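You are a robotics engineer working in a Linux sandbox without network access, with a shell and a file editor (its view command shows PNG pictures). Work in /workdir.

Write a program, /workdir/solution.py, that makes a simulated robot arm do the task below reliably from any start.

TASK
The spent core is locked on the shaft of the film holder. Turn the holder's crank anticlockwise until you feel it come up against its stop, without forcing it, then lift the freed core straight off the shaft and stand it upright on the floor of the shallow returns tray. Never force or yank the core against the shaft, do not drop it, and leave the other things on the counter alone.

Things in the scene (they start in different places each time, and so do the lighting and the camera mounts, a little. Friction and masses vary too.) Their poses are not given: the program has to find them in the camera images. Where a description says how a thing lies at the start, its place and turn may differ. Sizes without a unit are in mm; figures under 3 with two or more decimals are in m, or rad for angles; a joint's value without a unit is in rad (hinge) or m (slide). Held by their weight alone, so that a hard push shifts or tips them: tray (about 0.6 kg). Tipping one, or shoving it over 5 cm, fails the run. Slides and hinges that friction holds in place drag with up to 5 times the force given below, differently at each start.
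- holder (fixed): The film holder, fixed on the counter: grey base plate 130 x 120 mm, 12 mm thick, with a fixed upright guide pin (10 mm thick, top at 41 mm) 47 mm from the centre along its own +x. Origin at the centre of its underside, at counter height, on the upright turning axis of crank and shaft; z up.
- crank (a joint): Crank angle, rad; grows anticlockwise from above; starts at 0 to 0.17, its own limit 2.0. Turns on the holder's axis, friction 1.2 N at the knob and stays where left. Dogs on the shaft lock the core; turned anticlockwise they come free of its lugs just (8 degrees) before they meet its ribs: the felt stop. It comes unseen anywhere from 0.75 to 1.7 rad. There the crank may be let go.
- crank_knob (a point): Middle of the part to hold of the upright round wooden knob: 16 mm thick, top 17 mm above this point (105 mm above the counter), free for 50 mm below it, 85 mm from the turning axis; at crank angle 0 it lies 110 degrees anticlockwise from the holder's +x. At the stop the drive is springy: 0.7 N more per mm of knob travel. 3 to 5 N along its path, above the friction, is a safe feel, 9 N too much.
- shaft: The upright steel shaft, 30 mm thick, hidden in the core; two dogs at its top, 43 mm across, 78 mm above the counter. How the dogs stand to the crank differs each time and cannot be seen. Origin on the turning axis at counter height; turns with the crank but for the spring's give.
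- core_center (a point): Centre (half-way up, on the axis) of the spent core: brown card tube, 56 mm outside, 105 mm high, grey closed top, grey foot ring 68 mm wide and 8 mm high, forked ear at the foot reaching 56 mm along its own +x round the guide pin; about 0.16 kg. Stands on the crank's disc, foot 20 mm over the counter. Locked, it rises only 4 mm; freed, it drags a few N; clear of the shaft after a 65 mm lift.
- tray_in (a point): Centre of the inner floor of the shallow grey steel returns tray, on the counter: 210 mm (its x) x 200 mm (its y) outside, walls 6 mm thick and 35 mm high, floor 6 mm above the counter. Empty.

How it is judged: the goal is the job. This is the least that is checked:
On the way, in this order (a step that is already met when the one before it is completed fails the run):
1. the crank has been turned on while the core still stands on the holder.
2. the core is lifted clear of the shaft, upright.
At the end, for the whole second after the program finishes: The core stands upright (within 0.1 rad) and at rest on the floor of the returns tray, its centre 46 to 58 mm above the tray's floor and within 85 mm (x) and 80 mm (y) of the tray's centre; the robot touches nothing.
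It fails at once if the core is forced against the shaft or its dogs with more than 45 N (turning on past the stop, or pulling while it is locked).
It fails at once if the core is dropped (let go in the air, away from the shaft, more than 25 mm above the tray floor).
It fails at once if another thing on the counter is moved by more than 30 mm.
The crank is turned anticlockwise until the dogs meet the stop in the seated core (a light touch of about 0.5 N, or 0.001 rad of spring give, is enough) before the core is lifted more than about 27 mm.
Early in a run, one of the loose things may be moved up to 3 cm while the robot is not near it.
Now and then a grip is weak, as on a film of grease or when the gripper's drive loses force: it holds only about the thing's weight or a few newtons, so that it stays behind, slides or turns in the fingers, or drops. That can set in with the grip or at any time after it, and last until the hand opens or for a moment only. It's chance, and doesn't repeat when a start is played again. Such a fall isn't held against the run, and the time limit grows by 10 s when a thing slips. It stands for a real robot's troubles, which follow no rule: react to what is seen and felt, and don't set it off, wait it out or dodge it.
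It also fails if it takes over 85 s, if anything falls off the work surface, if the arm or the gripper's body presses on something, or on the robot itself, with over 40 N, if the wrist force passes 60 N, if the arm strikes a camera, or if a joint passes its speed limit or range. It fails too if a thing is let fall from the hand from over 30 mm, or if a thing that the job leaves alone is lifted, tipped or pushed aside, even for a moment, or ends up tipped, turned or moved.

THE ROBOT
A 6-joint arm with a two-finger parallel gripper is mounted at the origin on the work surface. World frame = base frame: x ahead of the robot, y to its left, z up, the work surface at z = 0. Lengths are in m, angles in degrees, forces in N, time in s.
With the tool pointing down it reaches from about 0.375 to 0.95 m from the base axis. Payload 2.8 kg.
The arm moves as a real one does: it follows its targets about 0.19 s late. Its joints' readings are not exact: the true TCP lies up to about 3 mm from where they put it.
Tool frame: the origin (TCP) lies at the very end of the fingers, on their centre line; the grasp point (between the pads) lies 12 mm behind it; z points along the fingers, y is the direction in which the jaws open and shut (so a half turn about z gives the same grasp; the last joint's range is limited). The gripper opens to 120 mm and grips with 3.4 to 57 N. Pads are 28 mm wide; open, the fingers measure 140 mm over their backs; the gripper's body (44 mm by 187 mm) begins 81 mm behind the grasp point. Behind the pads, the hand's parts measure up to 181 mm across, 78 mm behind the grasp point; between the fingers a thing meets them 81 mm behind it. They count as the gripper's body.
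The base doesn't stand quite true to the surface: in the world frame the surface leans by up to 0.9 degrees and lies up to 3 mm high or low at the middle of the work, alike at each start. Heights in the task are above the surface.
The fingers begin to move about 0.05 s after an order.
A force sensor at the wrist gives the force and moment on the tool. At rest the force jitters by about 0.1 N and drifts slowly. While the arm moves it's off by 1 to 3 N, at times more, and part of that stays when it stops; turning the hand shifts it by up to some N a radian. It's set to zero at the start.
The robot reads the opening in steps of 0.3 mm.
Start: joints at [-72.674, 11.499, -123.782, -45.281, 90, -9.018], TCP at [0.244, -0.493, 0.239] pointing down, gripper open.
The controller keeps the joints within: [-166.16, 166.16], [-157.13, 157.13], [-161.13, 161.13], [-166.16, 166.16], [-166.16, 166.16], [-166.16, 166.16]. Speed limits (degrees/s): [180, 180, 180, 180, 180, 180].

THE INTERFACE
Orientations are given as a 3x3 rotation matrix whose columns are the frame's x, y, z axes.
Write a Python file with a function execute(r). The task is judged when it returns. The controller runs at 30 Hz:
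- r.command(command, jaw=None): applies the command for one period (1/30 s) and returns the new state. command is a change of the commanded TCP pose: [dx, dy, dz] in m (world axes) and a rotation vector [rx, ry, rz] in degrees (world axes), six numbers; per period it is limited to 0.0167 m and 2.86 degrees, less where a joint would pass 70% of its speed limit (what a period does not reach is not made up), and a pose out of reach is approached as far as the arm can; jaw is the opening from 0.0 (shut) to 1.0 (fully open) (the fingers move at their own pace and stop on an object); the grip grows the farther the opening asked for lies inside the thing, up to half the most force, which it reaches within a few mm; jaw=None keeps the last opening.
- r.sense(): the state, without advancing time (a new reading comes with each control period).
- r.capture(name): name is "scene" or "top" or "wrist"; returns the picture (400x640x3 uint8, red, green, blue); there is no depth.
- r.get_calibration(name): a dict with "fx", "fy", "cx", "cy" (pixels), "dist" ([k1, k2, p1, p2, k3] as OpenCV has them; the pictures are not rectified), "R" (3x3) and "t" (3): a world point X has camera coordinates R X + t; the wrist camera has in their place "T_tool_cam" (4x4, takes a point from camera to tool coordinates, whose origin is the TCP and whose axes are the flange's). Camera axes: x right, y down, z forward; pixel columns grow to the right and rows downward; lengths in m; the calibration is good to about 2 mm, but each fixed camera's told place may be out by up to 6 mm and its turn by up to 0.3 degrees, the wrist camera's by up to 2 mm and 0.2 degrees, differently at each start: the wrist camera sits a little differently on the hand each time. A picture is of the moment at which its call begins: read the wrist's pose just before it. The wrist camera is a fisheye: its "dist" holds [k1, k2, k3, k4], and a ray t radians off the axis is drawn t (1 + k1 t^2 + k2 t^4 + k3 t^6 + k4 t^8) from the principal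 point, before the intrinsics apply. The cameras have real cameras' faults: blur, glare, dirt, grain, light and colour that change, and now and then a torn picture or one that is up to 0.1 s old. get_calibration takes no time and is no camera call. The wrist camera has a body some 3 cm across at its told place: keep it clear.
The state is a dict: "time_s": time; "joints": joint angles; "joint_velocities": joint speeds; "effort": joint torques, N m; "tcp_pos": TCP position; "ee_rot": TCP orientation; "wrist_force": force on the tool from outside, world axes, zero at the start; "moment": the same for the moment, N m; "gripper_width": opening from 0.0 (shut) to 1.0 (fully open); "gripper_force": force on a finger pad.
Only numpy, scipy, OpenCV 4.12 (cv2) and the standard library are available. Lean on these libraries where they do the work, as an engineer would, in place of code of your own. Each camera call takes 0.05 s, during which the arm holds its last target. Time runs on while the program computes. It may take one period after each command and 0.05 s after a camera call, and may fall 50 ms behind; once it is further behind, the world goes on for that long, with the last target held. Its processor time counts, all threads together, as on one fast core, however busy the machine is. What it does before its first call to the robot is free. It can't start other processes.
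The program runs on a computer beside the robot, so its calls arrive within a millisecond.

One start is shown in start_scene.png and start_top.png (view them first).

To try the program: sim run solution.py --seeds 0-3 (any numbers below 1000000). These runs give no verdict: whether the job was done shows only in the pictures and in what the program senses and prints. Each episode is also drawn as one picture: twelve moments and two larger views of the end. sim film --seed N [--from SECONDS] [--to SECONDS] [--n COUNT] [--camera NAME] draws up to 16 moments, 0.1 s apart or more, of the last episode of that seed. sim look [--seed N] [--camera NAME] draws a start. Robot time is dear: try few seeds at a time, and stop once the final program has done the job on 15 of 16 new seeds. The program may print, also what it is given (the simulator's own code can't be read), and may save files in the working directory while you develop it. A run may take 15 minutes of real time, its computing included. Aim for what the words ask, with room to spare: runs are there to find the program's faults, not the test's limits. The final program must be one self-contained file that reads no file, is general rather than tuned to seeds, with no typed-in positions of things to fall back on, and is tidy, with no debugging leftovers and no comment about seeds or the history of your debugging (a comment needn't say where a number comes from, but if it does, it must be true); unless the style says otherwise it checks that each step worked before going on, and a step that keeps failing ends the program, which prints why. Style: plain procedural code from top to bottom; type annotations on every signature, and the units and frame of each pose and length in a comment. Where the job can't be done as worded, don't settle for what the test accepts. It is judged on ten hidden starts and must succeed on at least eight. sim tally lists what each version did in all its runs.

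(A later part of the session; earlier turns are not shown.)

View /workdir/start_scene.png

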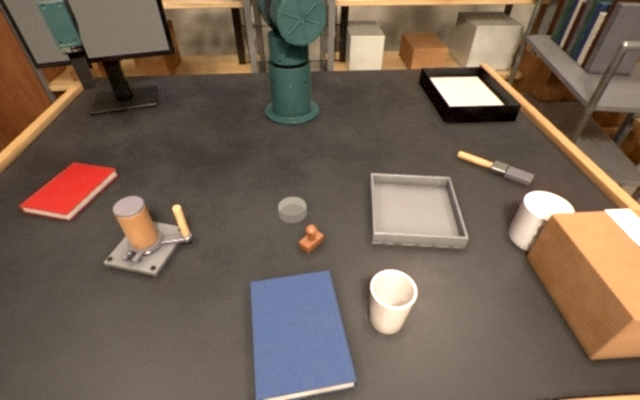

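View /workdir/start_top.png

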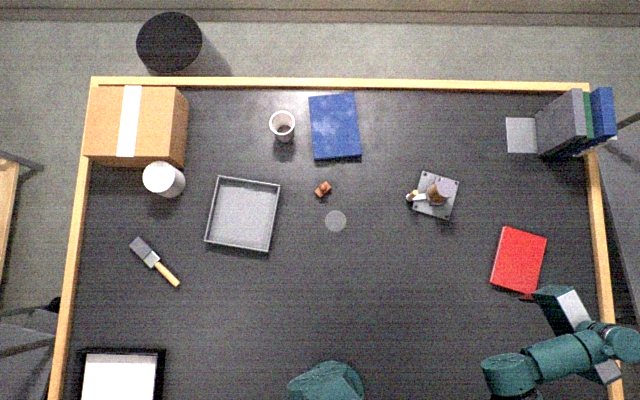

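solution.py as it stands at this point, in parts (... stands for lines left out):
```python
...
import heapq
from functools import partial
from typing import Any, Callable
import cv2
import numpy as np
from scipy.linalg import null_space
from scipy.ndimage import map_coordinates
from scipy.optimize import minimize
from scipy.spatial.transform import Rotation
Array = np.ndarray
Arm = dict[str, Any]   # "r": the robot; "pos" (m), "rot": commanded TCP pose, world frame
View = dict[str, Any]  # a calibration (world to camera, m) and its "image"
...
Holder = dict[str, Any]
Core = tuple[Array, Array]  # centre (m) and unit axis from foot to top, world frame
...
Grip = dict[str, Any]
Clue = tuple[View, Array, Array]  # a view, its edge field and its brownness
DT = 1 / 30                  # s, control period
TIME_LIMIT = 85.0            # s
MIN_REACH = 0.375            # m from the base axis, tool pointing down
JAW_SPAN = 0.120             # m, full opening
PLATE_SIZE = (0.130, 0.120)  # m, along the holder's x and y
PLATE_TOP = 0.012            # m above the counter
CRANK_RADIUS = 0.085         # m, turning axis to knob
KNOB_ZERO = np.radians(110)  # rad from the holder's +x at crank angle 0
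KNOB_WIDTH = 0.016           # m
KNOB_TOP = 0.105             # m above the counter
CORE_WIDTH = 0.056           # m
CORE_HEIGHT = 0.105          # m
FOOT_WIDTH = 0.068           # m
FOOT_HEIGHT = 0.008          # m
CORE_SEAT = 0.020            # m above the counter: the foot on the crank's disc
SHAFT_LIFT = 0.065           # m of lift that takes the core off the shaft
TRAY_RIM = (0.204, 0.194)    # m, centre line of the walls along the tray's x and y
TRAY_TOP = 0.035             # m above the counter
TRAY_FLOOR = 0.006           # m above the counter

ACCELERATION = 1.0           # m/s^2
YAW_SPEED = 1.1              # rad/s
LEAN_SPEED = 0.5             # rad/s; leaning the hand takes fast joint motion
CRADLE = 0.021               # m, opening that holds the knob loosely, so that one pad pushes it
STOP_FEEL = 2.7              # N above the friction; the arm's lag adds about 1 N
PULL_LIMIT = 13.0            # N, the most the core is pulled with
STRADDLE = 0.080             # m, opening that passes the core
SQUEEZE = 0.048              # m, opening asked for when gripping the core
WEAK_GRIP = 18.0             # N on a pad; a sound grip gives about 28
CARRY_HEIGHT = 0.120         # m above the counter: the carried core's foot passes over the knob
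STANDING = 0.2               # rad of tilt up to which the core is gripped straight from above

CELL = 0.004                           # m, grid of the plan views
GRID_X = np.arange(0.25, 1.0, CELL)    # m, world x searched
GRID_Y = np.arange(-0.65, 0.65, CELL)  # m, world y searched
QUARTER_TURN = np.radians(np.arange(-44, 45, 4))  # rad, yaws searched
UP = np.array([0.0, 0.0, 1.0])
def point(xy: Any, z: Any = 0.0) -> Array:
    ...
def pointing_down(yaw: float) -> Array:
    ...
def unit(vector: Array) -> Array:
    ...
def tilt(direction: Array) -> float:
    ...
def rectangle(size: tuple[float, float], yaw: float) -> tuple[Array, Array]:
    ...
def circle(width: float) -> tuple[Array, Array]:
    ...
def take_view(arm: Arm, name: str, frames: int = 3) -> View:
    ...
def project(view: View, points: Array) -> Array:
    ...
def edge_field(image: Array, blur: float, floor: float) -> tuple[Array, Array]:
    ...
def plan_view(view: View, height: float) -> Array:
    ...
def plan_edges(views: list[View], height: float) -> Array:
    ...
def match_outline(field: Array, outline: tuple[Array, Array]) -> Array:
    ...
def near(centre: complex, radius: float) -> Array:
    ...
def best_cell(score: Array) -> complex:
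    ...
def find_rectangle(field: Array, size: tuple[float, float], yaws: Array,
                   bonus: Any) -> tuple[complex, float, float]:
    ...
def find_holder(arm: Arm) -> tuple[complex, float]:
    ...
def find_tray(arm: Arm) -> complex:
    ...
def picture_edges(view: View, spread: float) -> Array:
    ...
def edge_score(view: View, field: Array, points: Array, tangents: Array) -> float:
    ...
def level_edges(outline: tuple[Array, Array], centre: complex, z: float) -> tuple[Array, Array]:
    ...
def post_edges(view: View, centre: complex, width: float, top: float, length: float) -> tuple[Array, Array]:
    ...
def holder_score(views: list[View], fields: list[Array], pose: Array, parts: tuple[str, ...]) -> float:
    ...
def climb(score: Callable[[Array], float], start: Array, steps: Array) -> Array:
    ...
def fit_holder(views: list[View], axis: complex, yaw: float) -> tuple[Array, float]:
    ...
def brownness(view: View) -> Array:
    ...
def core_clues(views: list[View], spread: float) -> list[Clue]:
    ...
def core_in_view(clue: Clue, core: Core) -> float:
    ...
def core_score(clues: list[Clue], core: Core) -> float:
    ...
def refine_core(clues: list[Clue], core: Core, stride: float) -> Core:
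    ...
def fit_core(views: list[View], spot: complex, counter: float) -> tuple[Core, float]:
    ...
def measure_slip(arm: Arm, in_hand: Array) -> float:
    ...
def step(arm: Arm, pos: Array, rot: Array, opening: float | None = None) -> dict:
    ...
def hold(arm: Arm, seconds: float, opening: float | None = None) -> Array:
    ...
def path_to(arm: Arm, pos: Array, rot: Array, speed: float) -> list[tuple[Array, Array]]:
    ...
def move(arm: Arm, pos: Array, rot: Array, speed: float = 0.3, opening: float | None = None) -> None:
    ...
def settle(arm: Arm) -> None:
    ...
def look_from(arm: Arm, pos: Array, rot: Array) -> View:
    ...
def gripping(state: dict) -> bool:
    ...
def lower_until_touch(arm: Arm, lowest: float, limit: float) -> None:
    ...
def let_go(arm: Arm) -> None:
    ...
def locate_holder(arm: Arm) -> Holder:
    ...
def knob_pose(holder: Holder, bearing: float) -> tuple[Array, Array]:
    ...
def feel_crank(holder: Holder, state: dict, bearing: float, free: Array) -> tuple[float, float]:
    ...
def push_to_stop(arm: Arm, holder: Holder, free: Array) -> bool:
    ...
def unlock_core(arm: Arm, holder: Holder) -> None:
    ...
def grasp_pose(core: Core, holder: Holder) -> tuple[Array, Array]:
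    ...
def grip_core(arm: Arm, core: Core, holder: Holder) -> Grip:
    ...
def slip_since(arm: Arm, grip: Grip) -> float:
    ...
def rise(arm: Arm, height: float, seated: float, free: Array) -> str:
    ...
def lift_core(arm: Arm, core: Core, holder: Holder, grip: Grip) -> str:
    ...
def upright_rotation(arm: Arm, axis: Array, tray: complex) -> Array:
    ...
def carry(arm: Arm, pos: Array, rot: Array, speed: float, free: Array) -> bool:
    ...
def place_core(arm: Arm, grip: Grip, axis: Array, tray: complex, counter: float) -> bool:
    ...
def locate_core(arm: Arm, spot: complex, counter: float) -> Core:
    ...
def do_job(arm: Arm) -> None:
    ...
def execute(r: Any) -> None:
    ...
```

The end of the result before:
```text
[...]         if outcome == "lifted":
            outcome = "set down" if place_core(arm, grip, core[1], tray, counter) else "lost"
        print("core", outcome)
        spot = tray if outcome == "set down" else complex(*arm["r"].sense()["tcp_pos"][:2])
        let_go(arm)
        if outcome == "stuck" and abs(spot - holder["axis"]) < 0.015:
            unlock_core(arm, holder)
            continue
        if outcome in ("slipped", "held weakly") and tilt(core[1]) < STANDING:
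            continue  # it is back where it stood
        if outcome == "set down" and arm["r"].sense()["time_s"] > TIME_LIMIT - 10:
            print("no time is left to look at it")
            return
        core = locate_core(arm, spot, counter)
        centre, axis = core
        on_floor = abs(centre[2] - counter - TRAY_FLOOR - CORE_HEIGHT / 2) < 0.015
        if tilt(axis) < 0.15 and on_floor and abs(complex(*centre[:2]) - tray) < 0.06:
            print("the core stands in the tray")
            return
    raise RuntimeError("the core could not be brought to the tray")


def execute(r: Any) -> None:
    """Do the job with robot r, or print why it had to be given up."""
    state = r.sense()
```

```bash
cd /workdir; sed -i 's/# N, the most the core is pulled with/# N of pull at which the core counts as stuck/' head.py; cat head.py tail.py > solution.py; sim run solution.py --seeds 100-107
```

```text
seed 100: ran (43.77 s, 1.58 s of it while the program computed)
  peaks (forces smoothed over 0.04 s; joint_speed as a share of its limit): {'wrist_N': 6.84, 'joint_speed': 0.27}
  printed:
    stop felt at crank angle 1.25 rad, friction 2.2 N
    core set down
    the core stands in the tray
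seed 101: ran (39.94 s, 1.49 s of it while the program computed)
  peaks (forces smoothed over 0.04 s; joint_speed as a share of its limit): {'wrist_N': 13.3, 'joint_speed': 0.34}
  printed:
    stop felt at crank angle 1.24 rad, friction 4.6 N
    core set down
    the core stands in the tray
seed 102: ran (39.39 s, 1.38 s of it while the program computed)
  peaks (forces smoothed over 0.04 s; joint_speed as a share of its limit): {'wrist_N': 11.88, 'joint_speed': 0.27}
  printed:
    stop felt at crank angle 0.96 rad, friction 5.0 N
    core set down
    the core stands in the tray
seed 103: ran (41.63 s, 1.45 s of it while the program computed)
  peaks (forces smoothed over 0.04 s; joint_speed as a share of its limit): {'wrist_N': 16.06, 'joint_speed': 0.2}
  printed:
    stop felt at crank angle 1.48 rad, friction 5.8 N
    core set down
    the core stands in the tray
seed 104: ran (42.89 s, 1.31 s of it while the program computed)
  peaks (forces smoothed over 0.04 s; joint_speed as a share of its limit): {'wrist_N': 14.82, 'joint_speed': 0.27}
  printed:
    stop felt at crank angle 1.32 rad, friction 5.6 N
    core set down
    the core stands in the tray
seed 105: ran (45.75 s, 1.27 s of it while the program computed)
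  peaks (forces smoothed over 0.04 s; joint_speed as a share of its limit): {'wrist_N': 7.8, 'joint_speed': 0.41}
  printed:
    stop felt at crank angle 1.46 rad, friction 2.3 N
    core set down
    the core stands in the tray
seed 106: ran (43.1 s, 1.25 s of it while the program computed)
  peaks (forces smoothed over 0.04 s; joint_speed as a share of its limit): {'wrist_N': 17.49, 'joint_speed': 0.2}
  printed:
    stop felt at crank angle 1.48 rad, friction 5.7 N
    core set down
    the core stands in the tray
seed 107: ran (42.78 s, 1.46 s of it while the program computed)
  peaks (forces smoothed over 0.04 s; joint_speed as a share of its limit): {'wrist_N': 12.45, 'joint_speed': 0.42}
  printed:
    stop felt at crank angle 1.13 rad, friction 5.0 N
    core set down
    the core stands in the tray
seed 100 drawn, picture: /workdir/pics/film_49_100.png
seed 101 drawn, picture: /workdir/pics/film_49_101.png
seed 102 drawn, picture: /workdir/pics/film_49_102.png
seed 103 drawn, picture: /workdir/pics/film_49_103.png
seed 104 drawn, picture: /workdir/pics/film_49_104.png
seed 105 drawn, picture: /workdir/pics/film_49_105.png
seed 106 drawn, picture: /workdir/pics/film_49_106.png
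seed 107 drawn, picture: /workdir/pics/film_49_107.png
8 run
```

```bash
cd /workdir; sim run solution.py --seeds 108-115 | grep -v drawn; python3 - <<'E'
import cv2,glob,numpy as np
for n,rg in (('a',range(100,108)),('b',range(108,116))):
    o=[]
    for s in rg:
        im=cv2.imread(glob.glob(f'pics/film_*_{s}.png')[0])
        o.append(np.hstack([np.vstack([im[:225,:300],im[450:675,900:]]),im[675:,:600]]))
    cv2.imwrite(n+'.png',np.vstack([np.hstack(o[i:i+2]) for i in range(0,8,2)]))
E
```

View /workdir/a.png

View /workdir/b.png

```text
seed 108: ran (40.17 s, 1.35 s of it while the program computed)
  peaks (forces smoothed over 0.04 s; joint_speed as a share of its limit): {'wrist_N': 6.46, 'joint_speed': 0.24}
  printed:
    stop felt at crank angle 0.93 rad, friction 1.7 N
    core set down
    the core stands in the tray
seed 109: ran (43.11 s, 1.36 s of it while the program computed)
  peaks (forces smoothed over 0.04 s; joint_speed as a share of its limit): {'wrist_N': 11.34, 'joint_speed': 0.25}
  printed:
    stop felt at crank angle 1.49 rad, friction 3.3 N
    core set down
    the core stands in the tray
seed 110: ran (42.16 s, 1.57 s of it while the program computed)
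  peaks (forces smoothed over 0.04 s; joint_speed as a share of its limit): {'wrist_N': 15.97, 'joint_speed': 0.3}
  printed:
    stop felt at crank angle 1.16 rad, friction 5.8 N
    core set down
    the core stands in the tray
seed 111: ran (44.16 s, 1.57 s of it while the program computed)
  peaks (forces smoothed over 0.04 s; joint_speed as a share of its limit): {'wrist_N': 7.27, 'joint_speed': 0.42}
  printed:
    stop felt at crank angle 1.41 rad, friction 2.1 N
    core set down
    the core stands in the tray
seed 112: ran (50.36 s, 1.31 s of it while the program computed)
  peaks (forces smoothed over 0.04 s; joint_speed as a share of its limit): {'wrist_N': 10.13, 'joint_speed': 0.29}
  printed:
    stop felt at crank angle 0.92 rad, friction 4.5 N
    core held weakly
    core held weakly
    core set down
    the core stands in the tray
seed 113: ran (46.25 s, 2.0 s of it while the program computed)
  peaks (forces smoothed over 0.04 s; joint_speed as a share of its limit): {'wrist_N': 15.01, 'joint_speed': 0.24}
  printed:
    stop felt at crank angle 1.68 rad, friction 5.1 N
    core set down
    the core stands in the tray
seed 114: ran (43.12 s, 1.4 s of it while the program computed)
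  peaks (forces smoothed over 0.04 s; joint_speed as a share of its limit): {'wrist_N': 14.09, 'joint_speed': 0.24}
  printed:
    stop felt at crank angle 1.29 rad, friction 6.1 N
    core set down
    the core stands in the tray
seed 115: ran (39.76 s, 1.38 s of it while the program computed)
  peaks (forces smoothed over 0.04 s; joint_speed as a share of its limit): {'wrist_N': 9.7, 'joint_speed': 0.23}
  printed:
    stop felt at crank angle 1.17 rad, friction 2.1 N
    core set down
    the core stands in the tray
8 run
```

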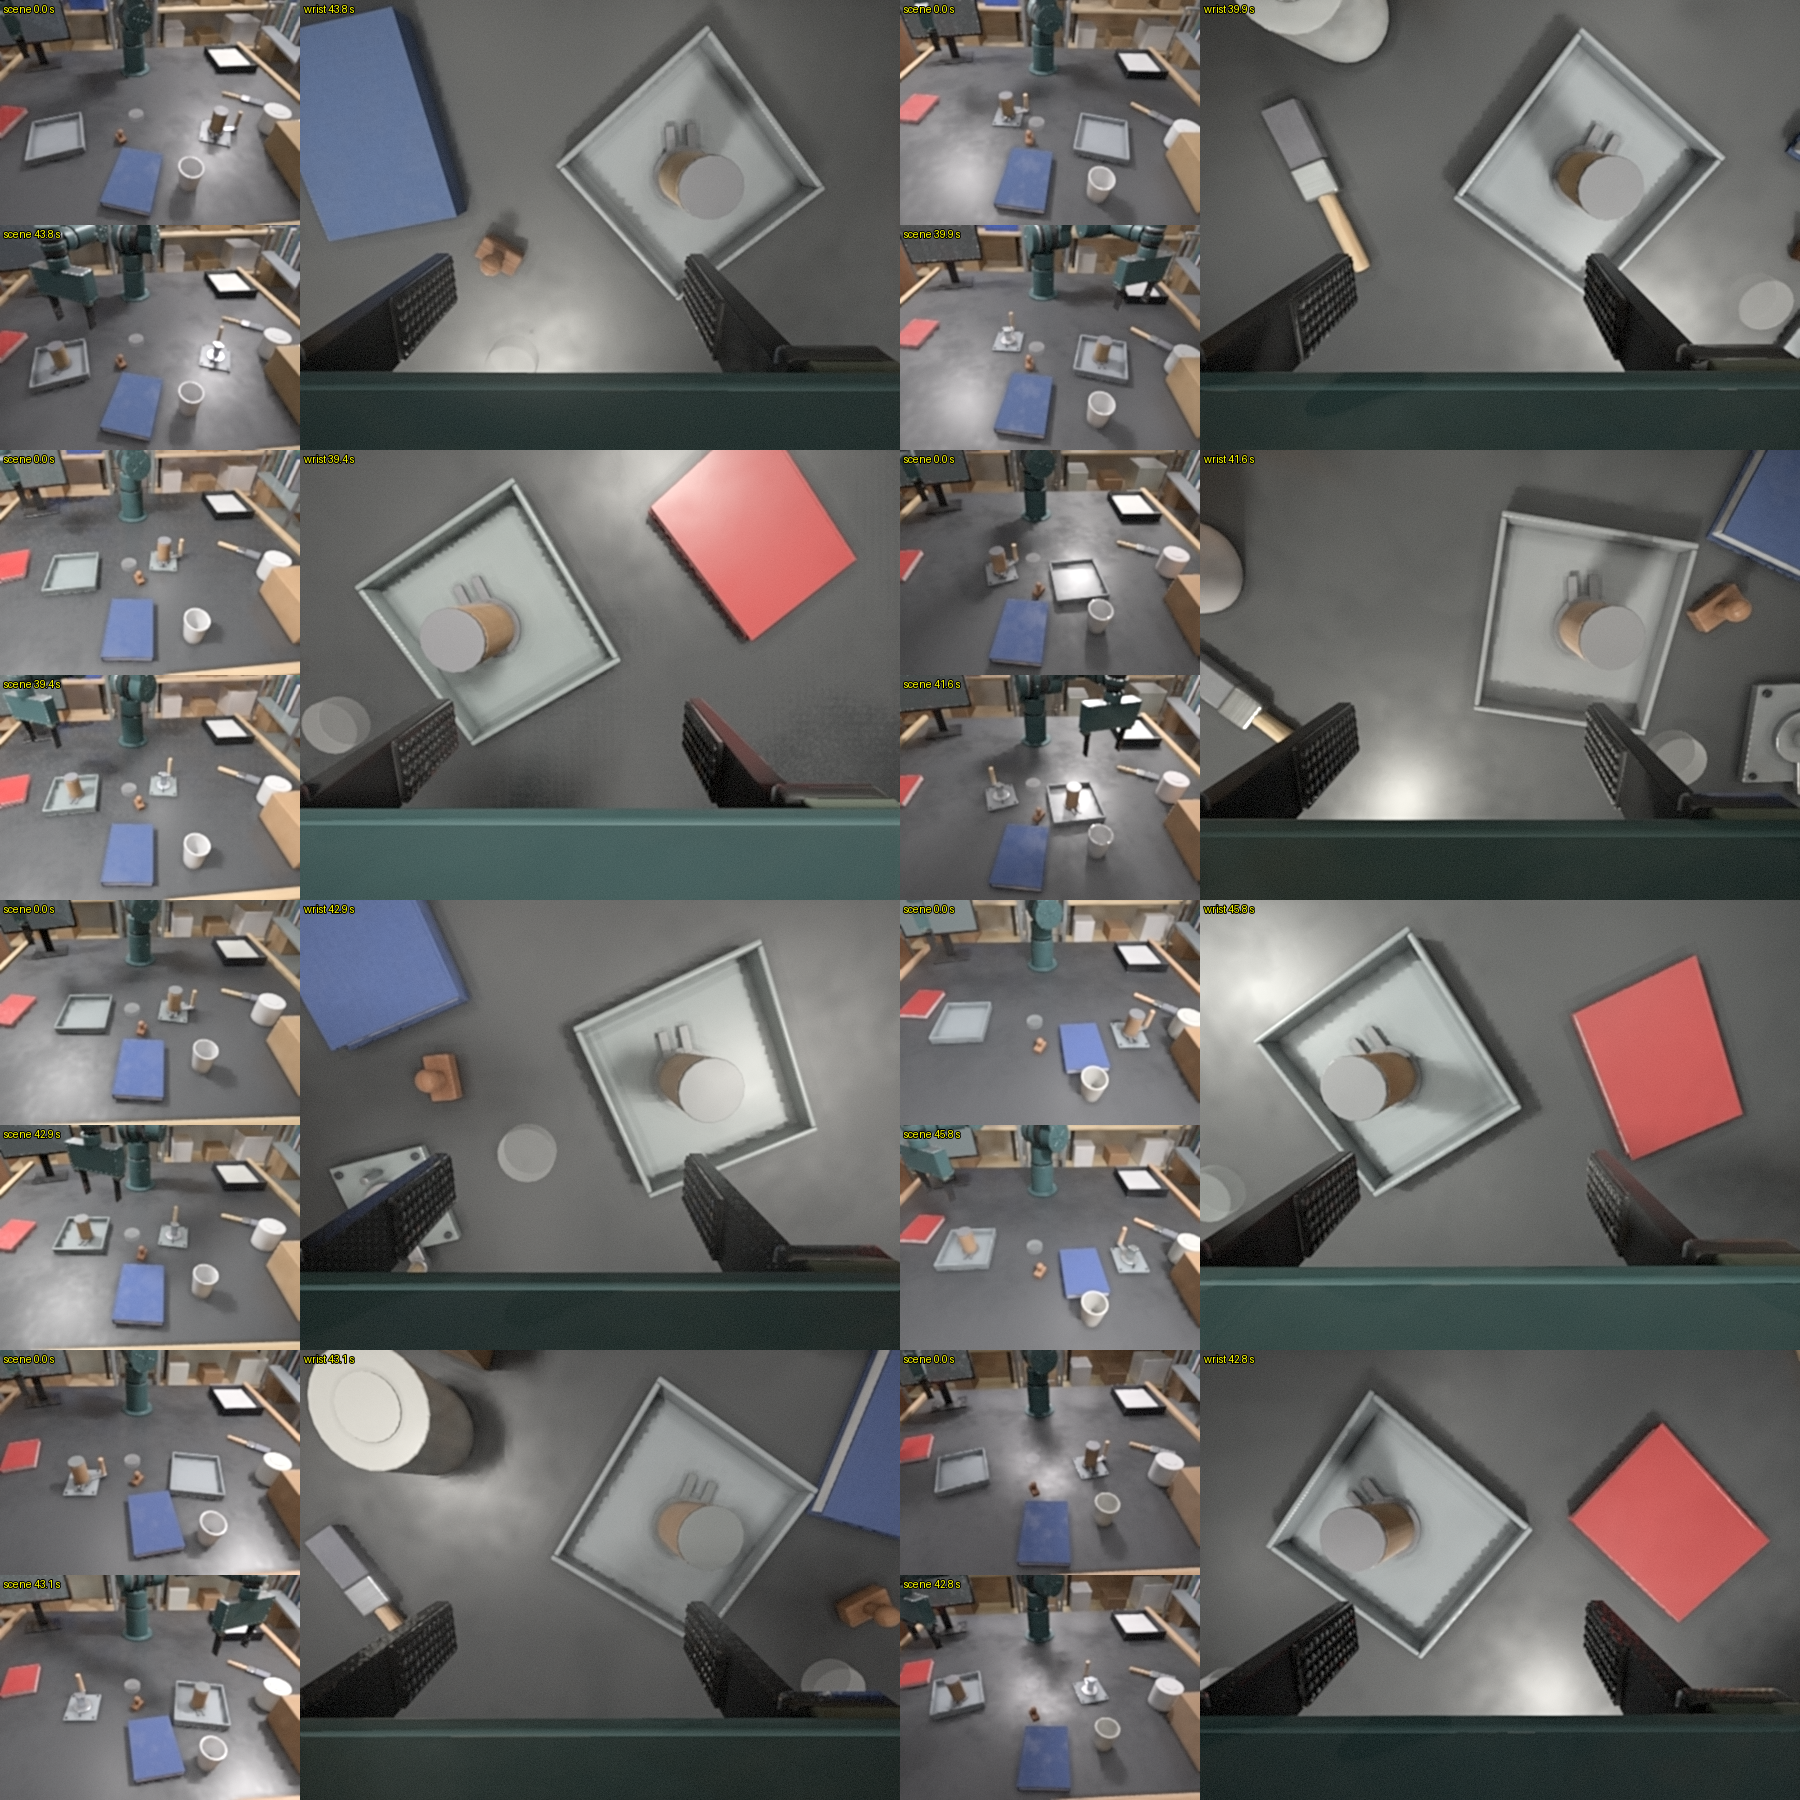

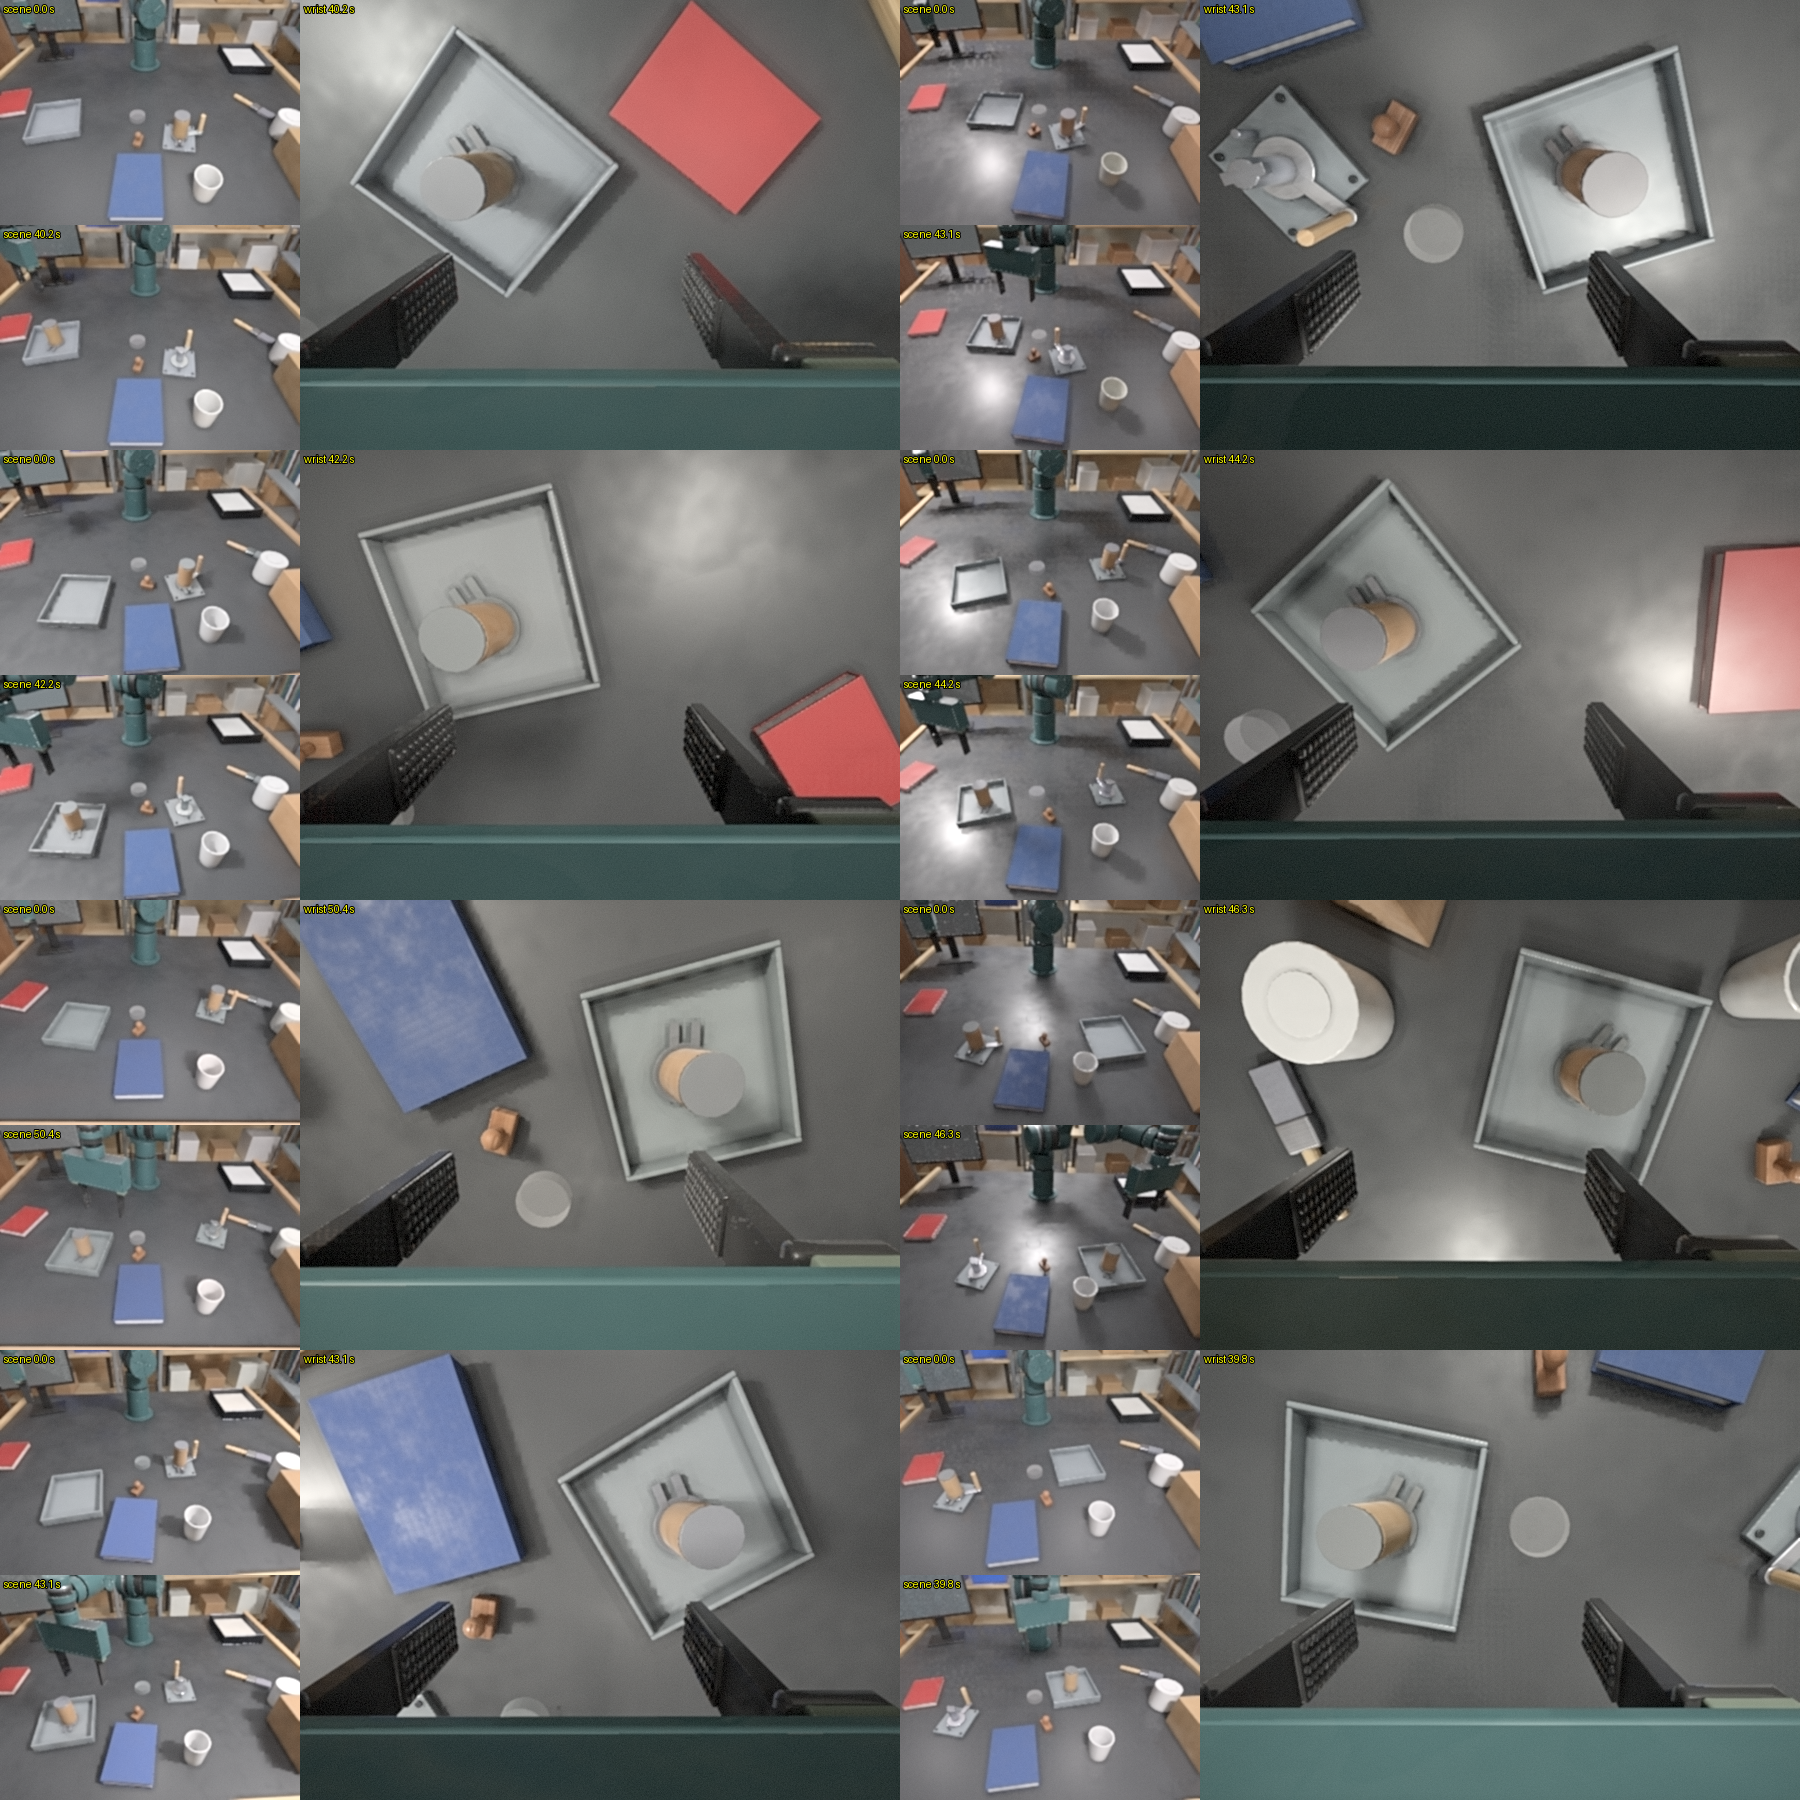

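```bash
cd /workdir; sim tally; python3 - <<'E'
import pickle,glob,numpy as np, solution as S
out=[]
for f in sorted(glob.glob('old/r_*')+glob.glob('data/r_*')):
    L=pickle.load(open(f,'rb')); m=L['m']; n=[x[0] for x in m]
    if 'push_to_stop' not in n or '831.046' in f: continue
    i=n.index('push_to_stop'); p=[x for x in L['v'] if x[0]=='fit_holder'][0][2][0]
    z=np.mean([s['wrist_force'] for s in L['s'] if m[i][1]-.2<s['time_s']<=m[i][1]],0)
    Q=[s for s in L['s'] if m[i][1]<s['time_s']<m[i+1][1] and s['gripper_force']>.2]
    e=np.array([S.feel_crank({'axis':complex(*p[:2])},s,2.,z)[1] for s in Q])
    out.append((np.median(e),e.max()-np.median(e),max(np.linalg.norm(s['wrist_force']) for s in Q)))
print(np.round(out,1).T)
E
tail -8 solution.py; grep -n -i "seed\|pickle\|open(" solution.py; mkdir -p scratch; mv *.py a.png b.png old data scratch/; mv scratch/solution.py .; ls
```

```text
versions 1-4: 23 runs
version 5, dev.py: 4 runs, on seeds 1-4; peak wrist force 15 N, highest fall 0 mm, largest shift of a thing to be left alone 0 mm
version 6, dev.py: 4 runs, on seeds 5-8; peak wrist force 38 N, highest fall 0 mm, largest shift of a thing to be left alone 0 mm
version 7, i1.py: 2 runs, on seeds 5-6; peak wrist force 10 N, highest fall 91 mm, largest shift of a thing to be left alone 34 mm
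version 8, i2.py: 1 runs, on seeds 9; peak wrist force 20 N, highest fall 5 mm, largest shift of a thing to be left alone 0 mm
version 9, i1.py: 1 runs, on seeds 10; peak wrist force 13 N, highest fall 62 mm, largest shift of a thing to be left alone 0 mm
version 10, i2.py: 1 runs, on seeds 11; peak wrist force 10 N, highest fall 48 mm, largest shift of a thing to be left alone 0 mm
version 11, i3.py: 1 runs, on seeds 12; peak wrist force 24 N, highest fall 84 mm, largest shift of a thing to be left alone 35 mm
version 12, i4.py: 1 runs, on seeds 13; peak wrist force 11 N, highest fall 0 mm, largest shift of a thing to be left alone 0 mm
version 13, i3.py: 1 runs, on seeds 12; peak wrist force 15 N, highest fall 82 mm, largest shift of a thing to be left alone 1 mm
version 14, i1.py: 1 runs, on seeds 14; peak wrist force 9 N, highest fall 82 mm, largest shift of a thing to be left alone 0 mm
version 15, i5.py: 1 runs, on seeds 2; peak wrist force 20 N, highest fall 0 mm, largest shift of a thing to be left alone 0 mm
version 16, solution.py as it stands: 16 runs, on seeds 100-115; peak wrist force 18 N, highest fall 0 mm, largest shift of a thing to be left alone 0 mm
[[ 5.7  2.7  1.7  6.1  5.6  3.3  5.6  3.3  3.3  3.7  3.6  5.7  4.7]
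 [ 3.8  4.   4.   3.9  3.7  3.7  3.9  3.8  3.9  3.8  3.8  3.8  3.7]
 [15.2  9.4  6.8 11.3 10.1  8.8 10.2  8.9 11.   8.6 10.5 15.1 11.5]]

def execute(r: Any) -> None:
    """Do the job with robot r, or print why it had to be given up."""
    state = r.sense()
    try:
        do_job({"r": r, "pos": state["tcp_pos"], "rot": state["ee_rot"]})
    except RuntimeError as reason:
        print("stopped:", reason)
pics
scratch
solution.py
start_scene.png
start_top.png
```

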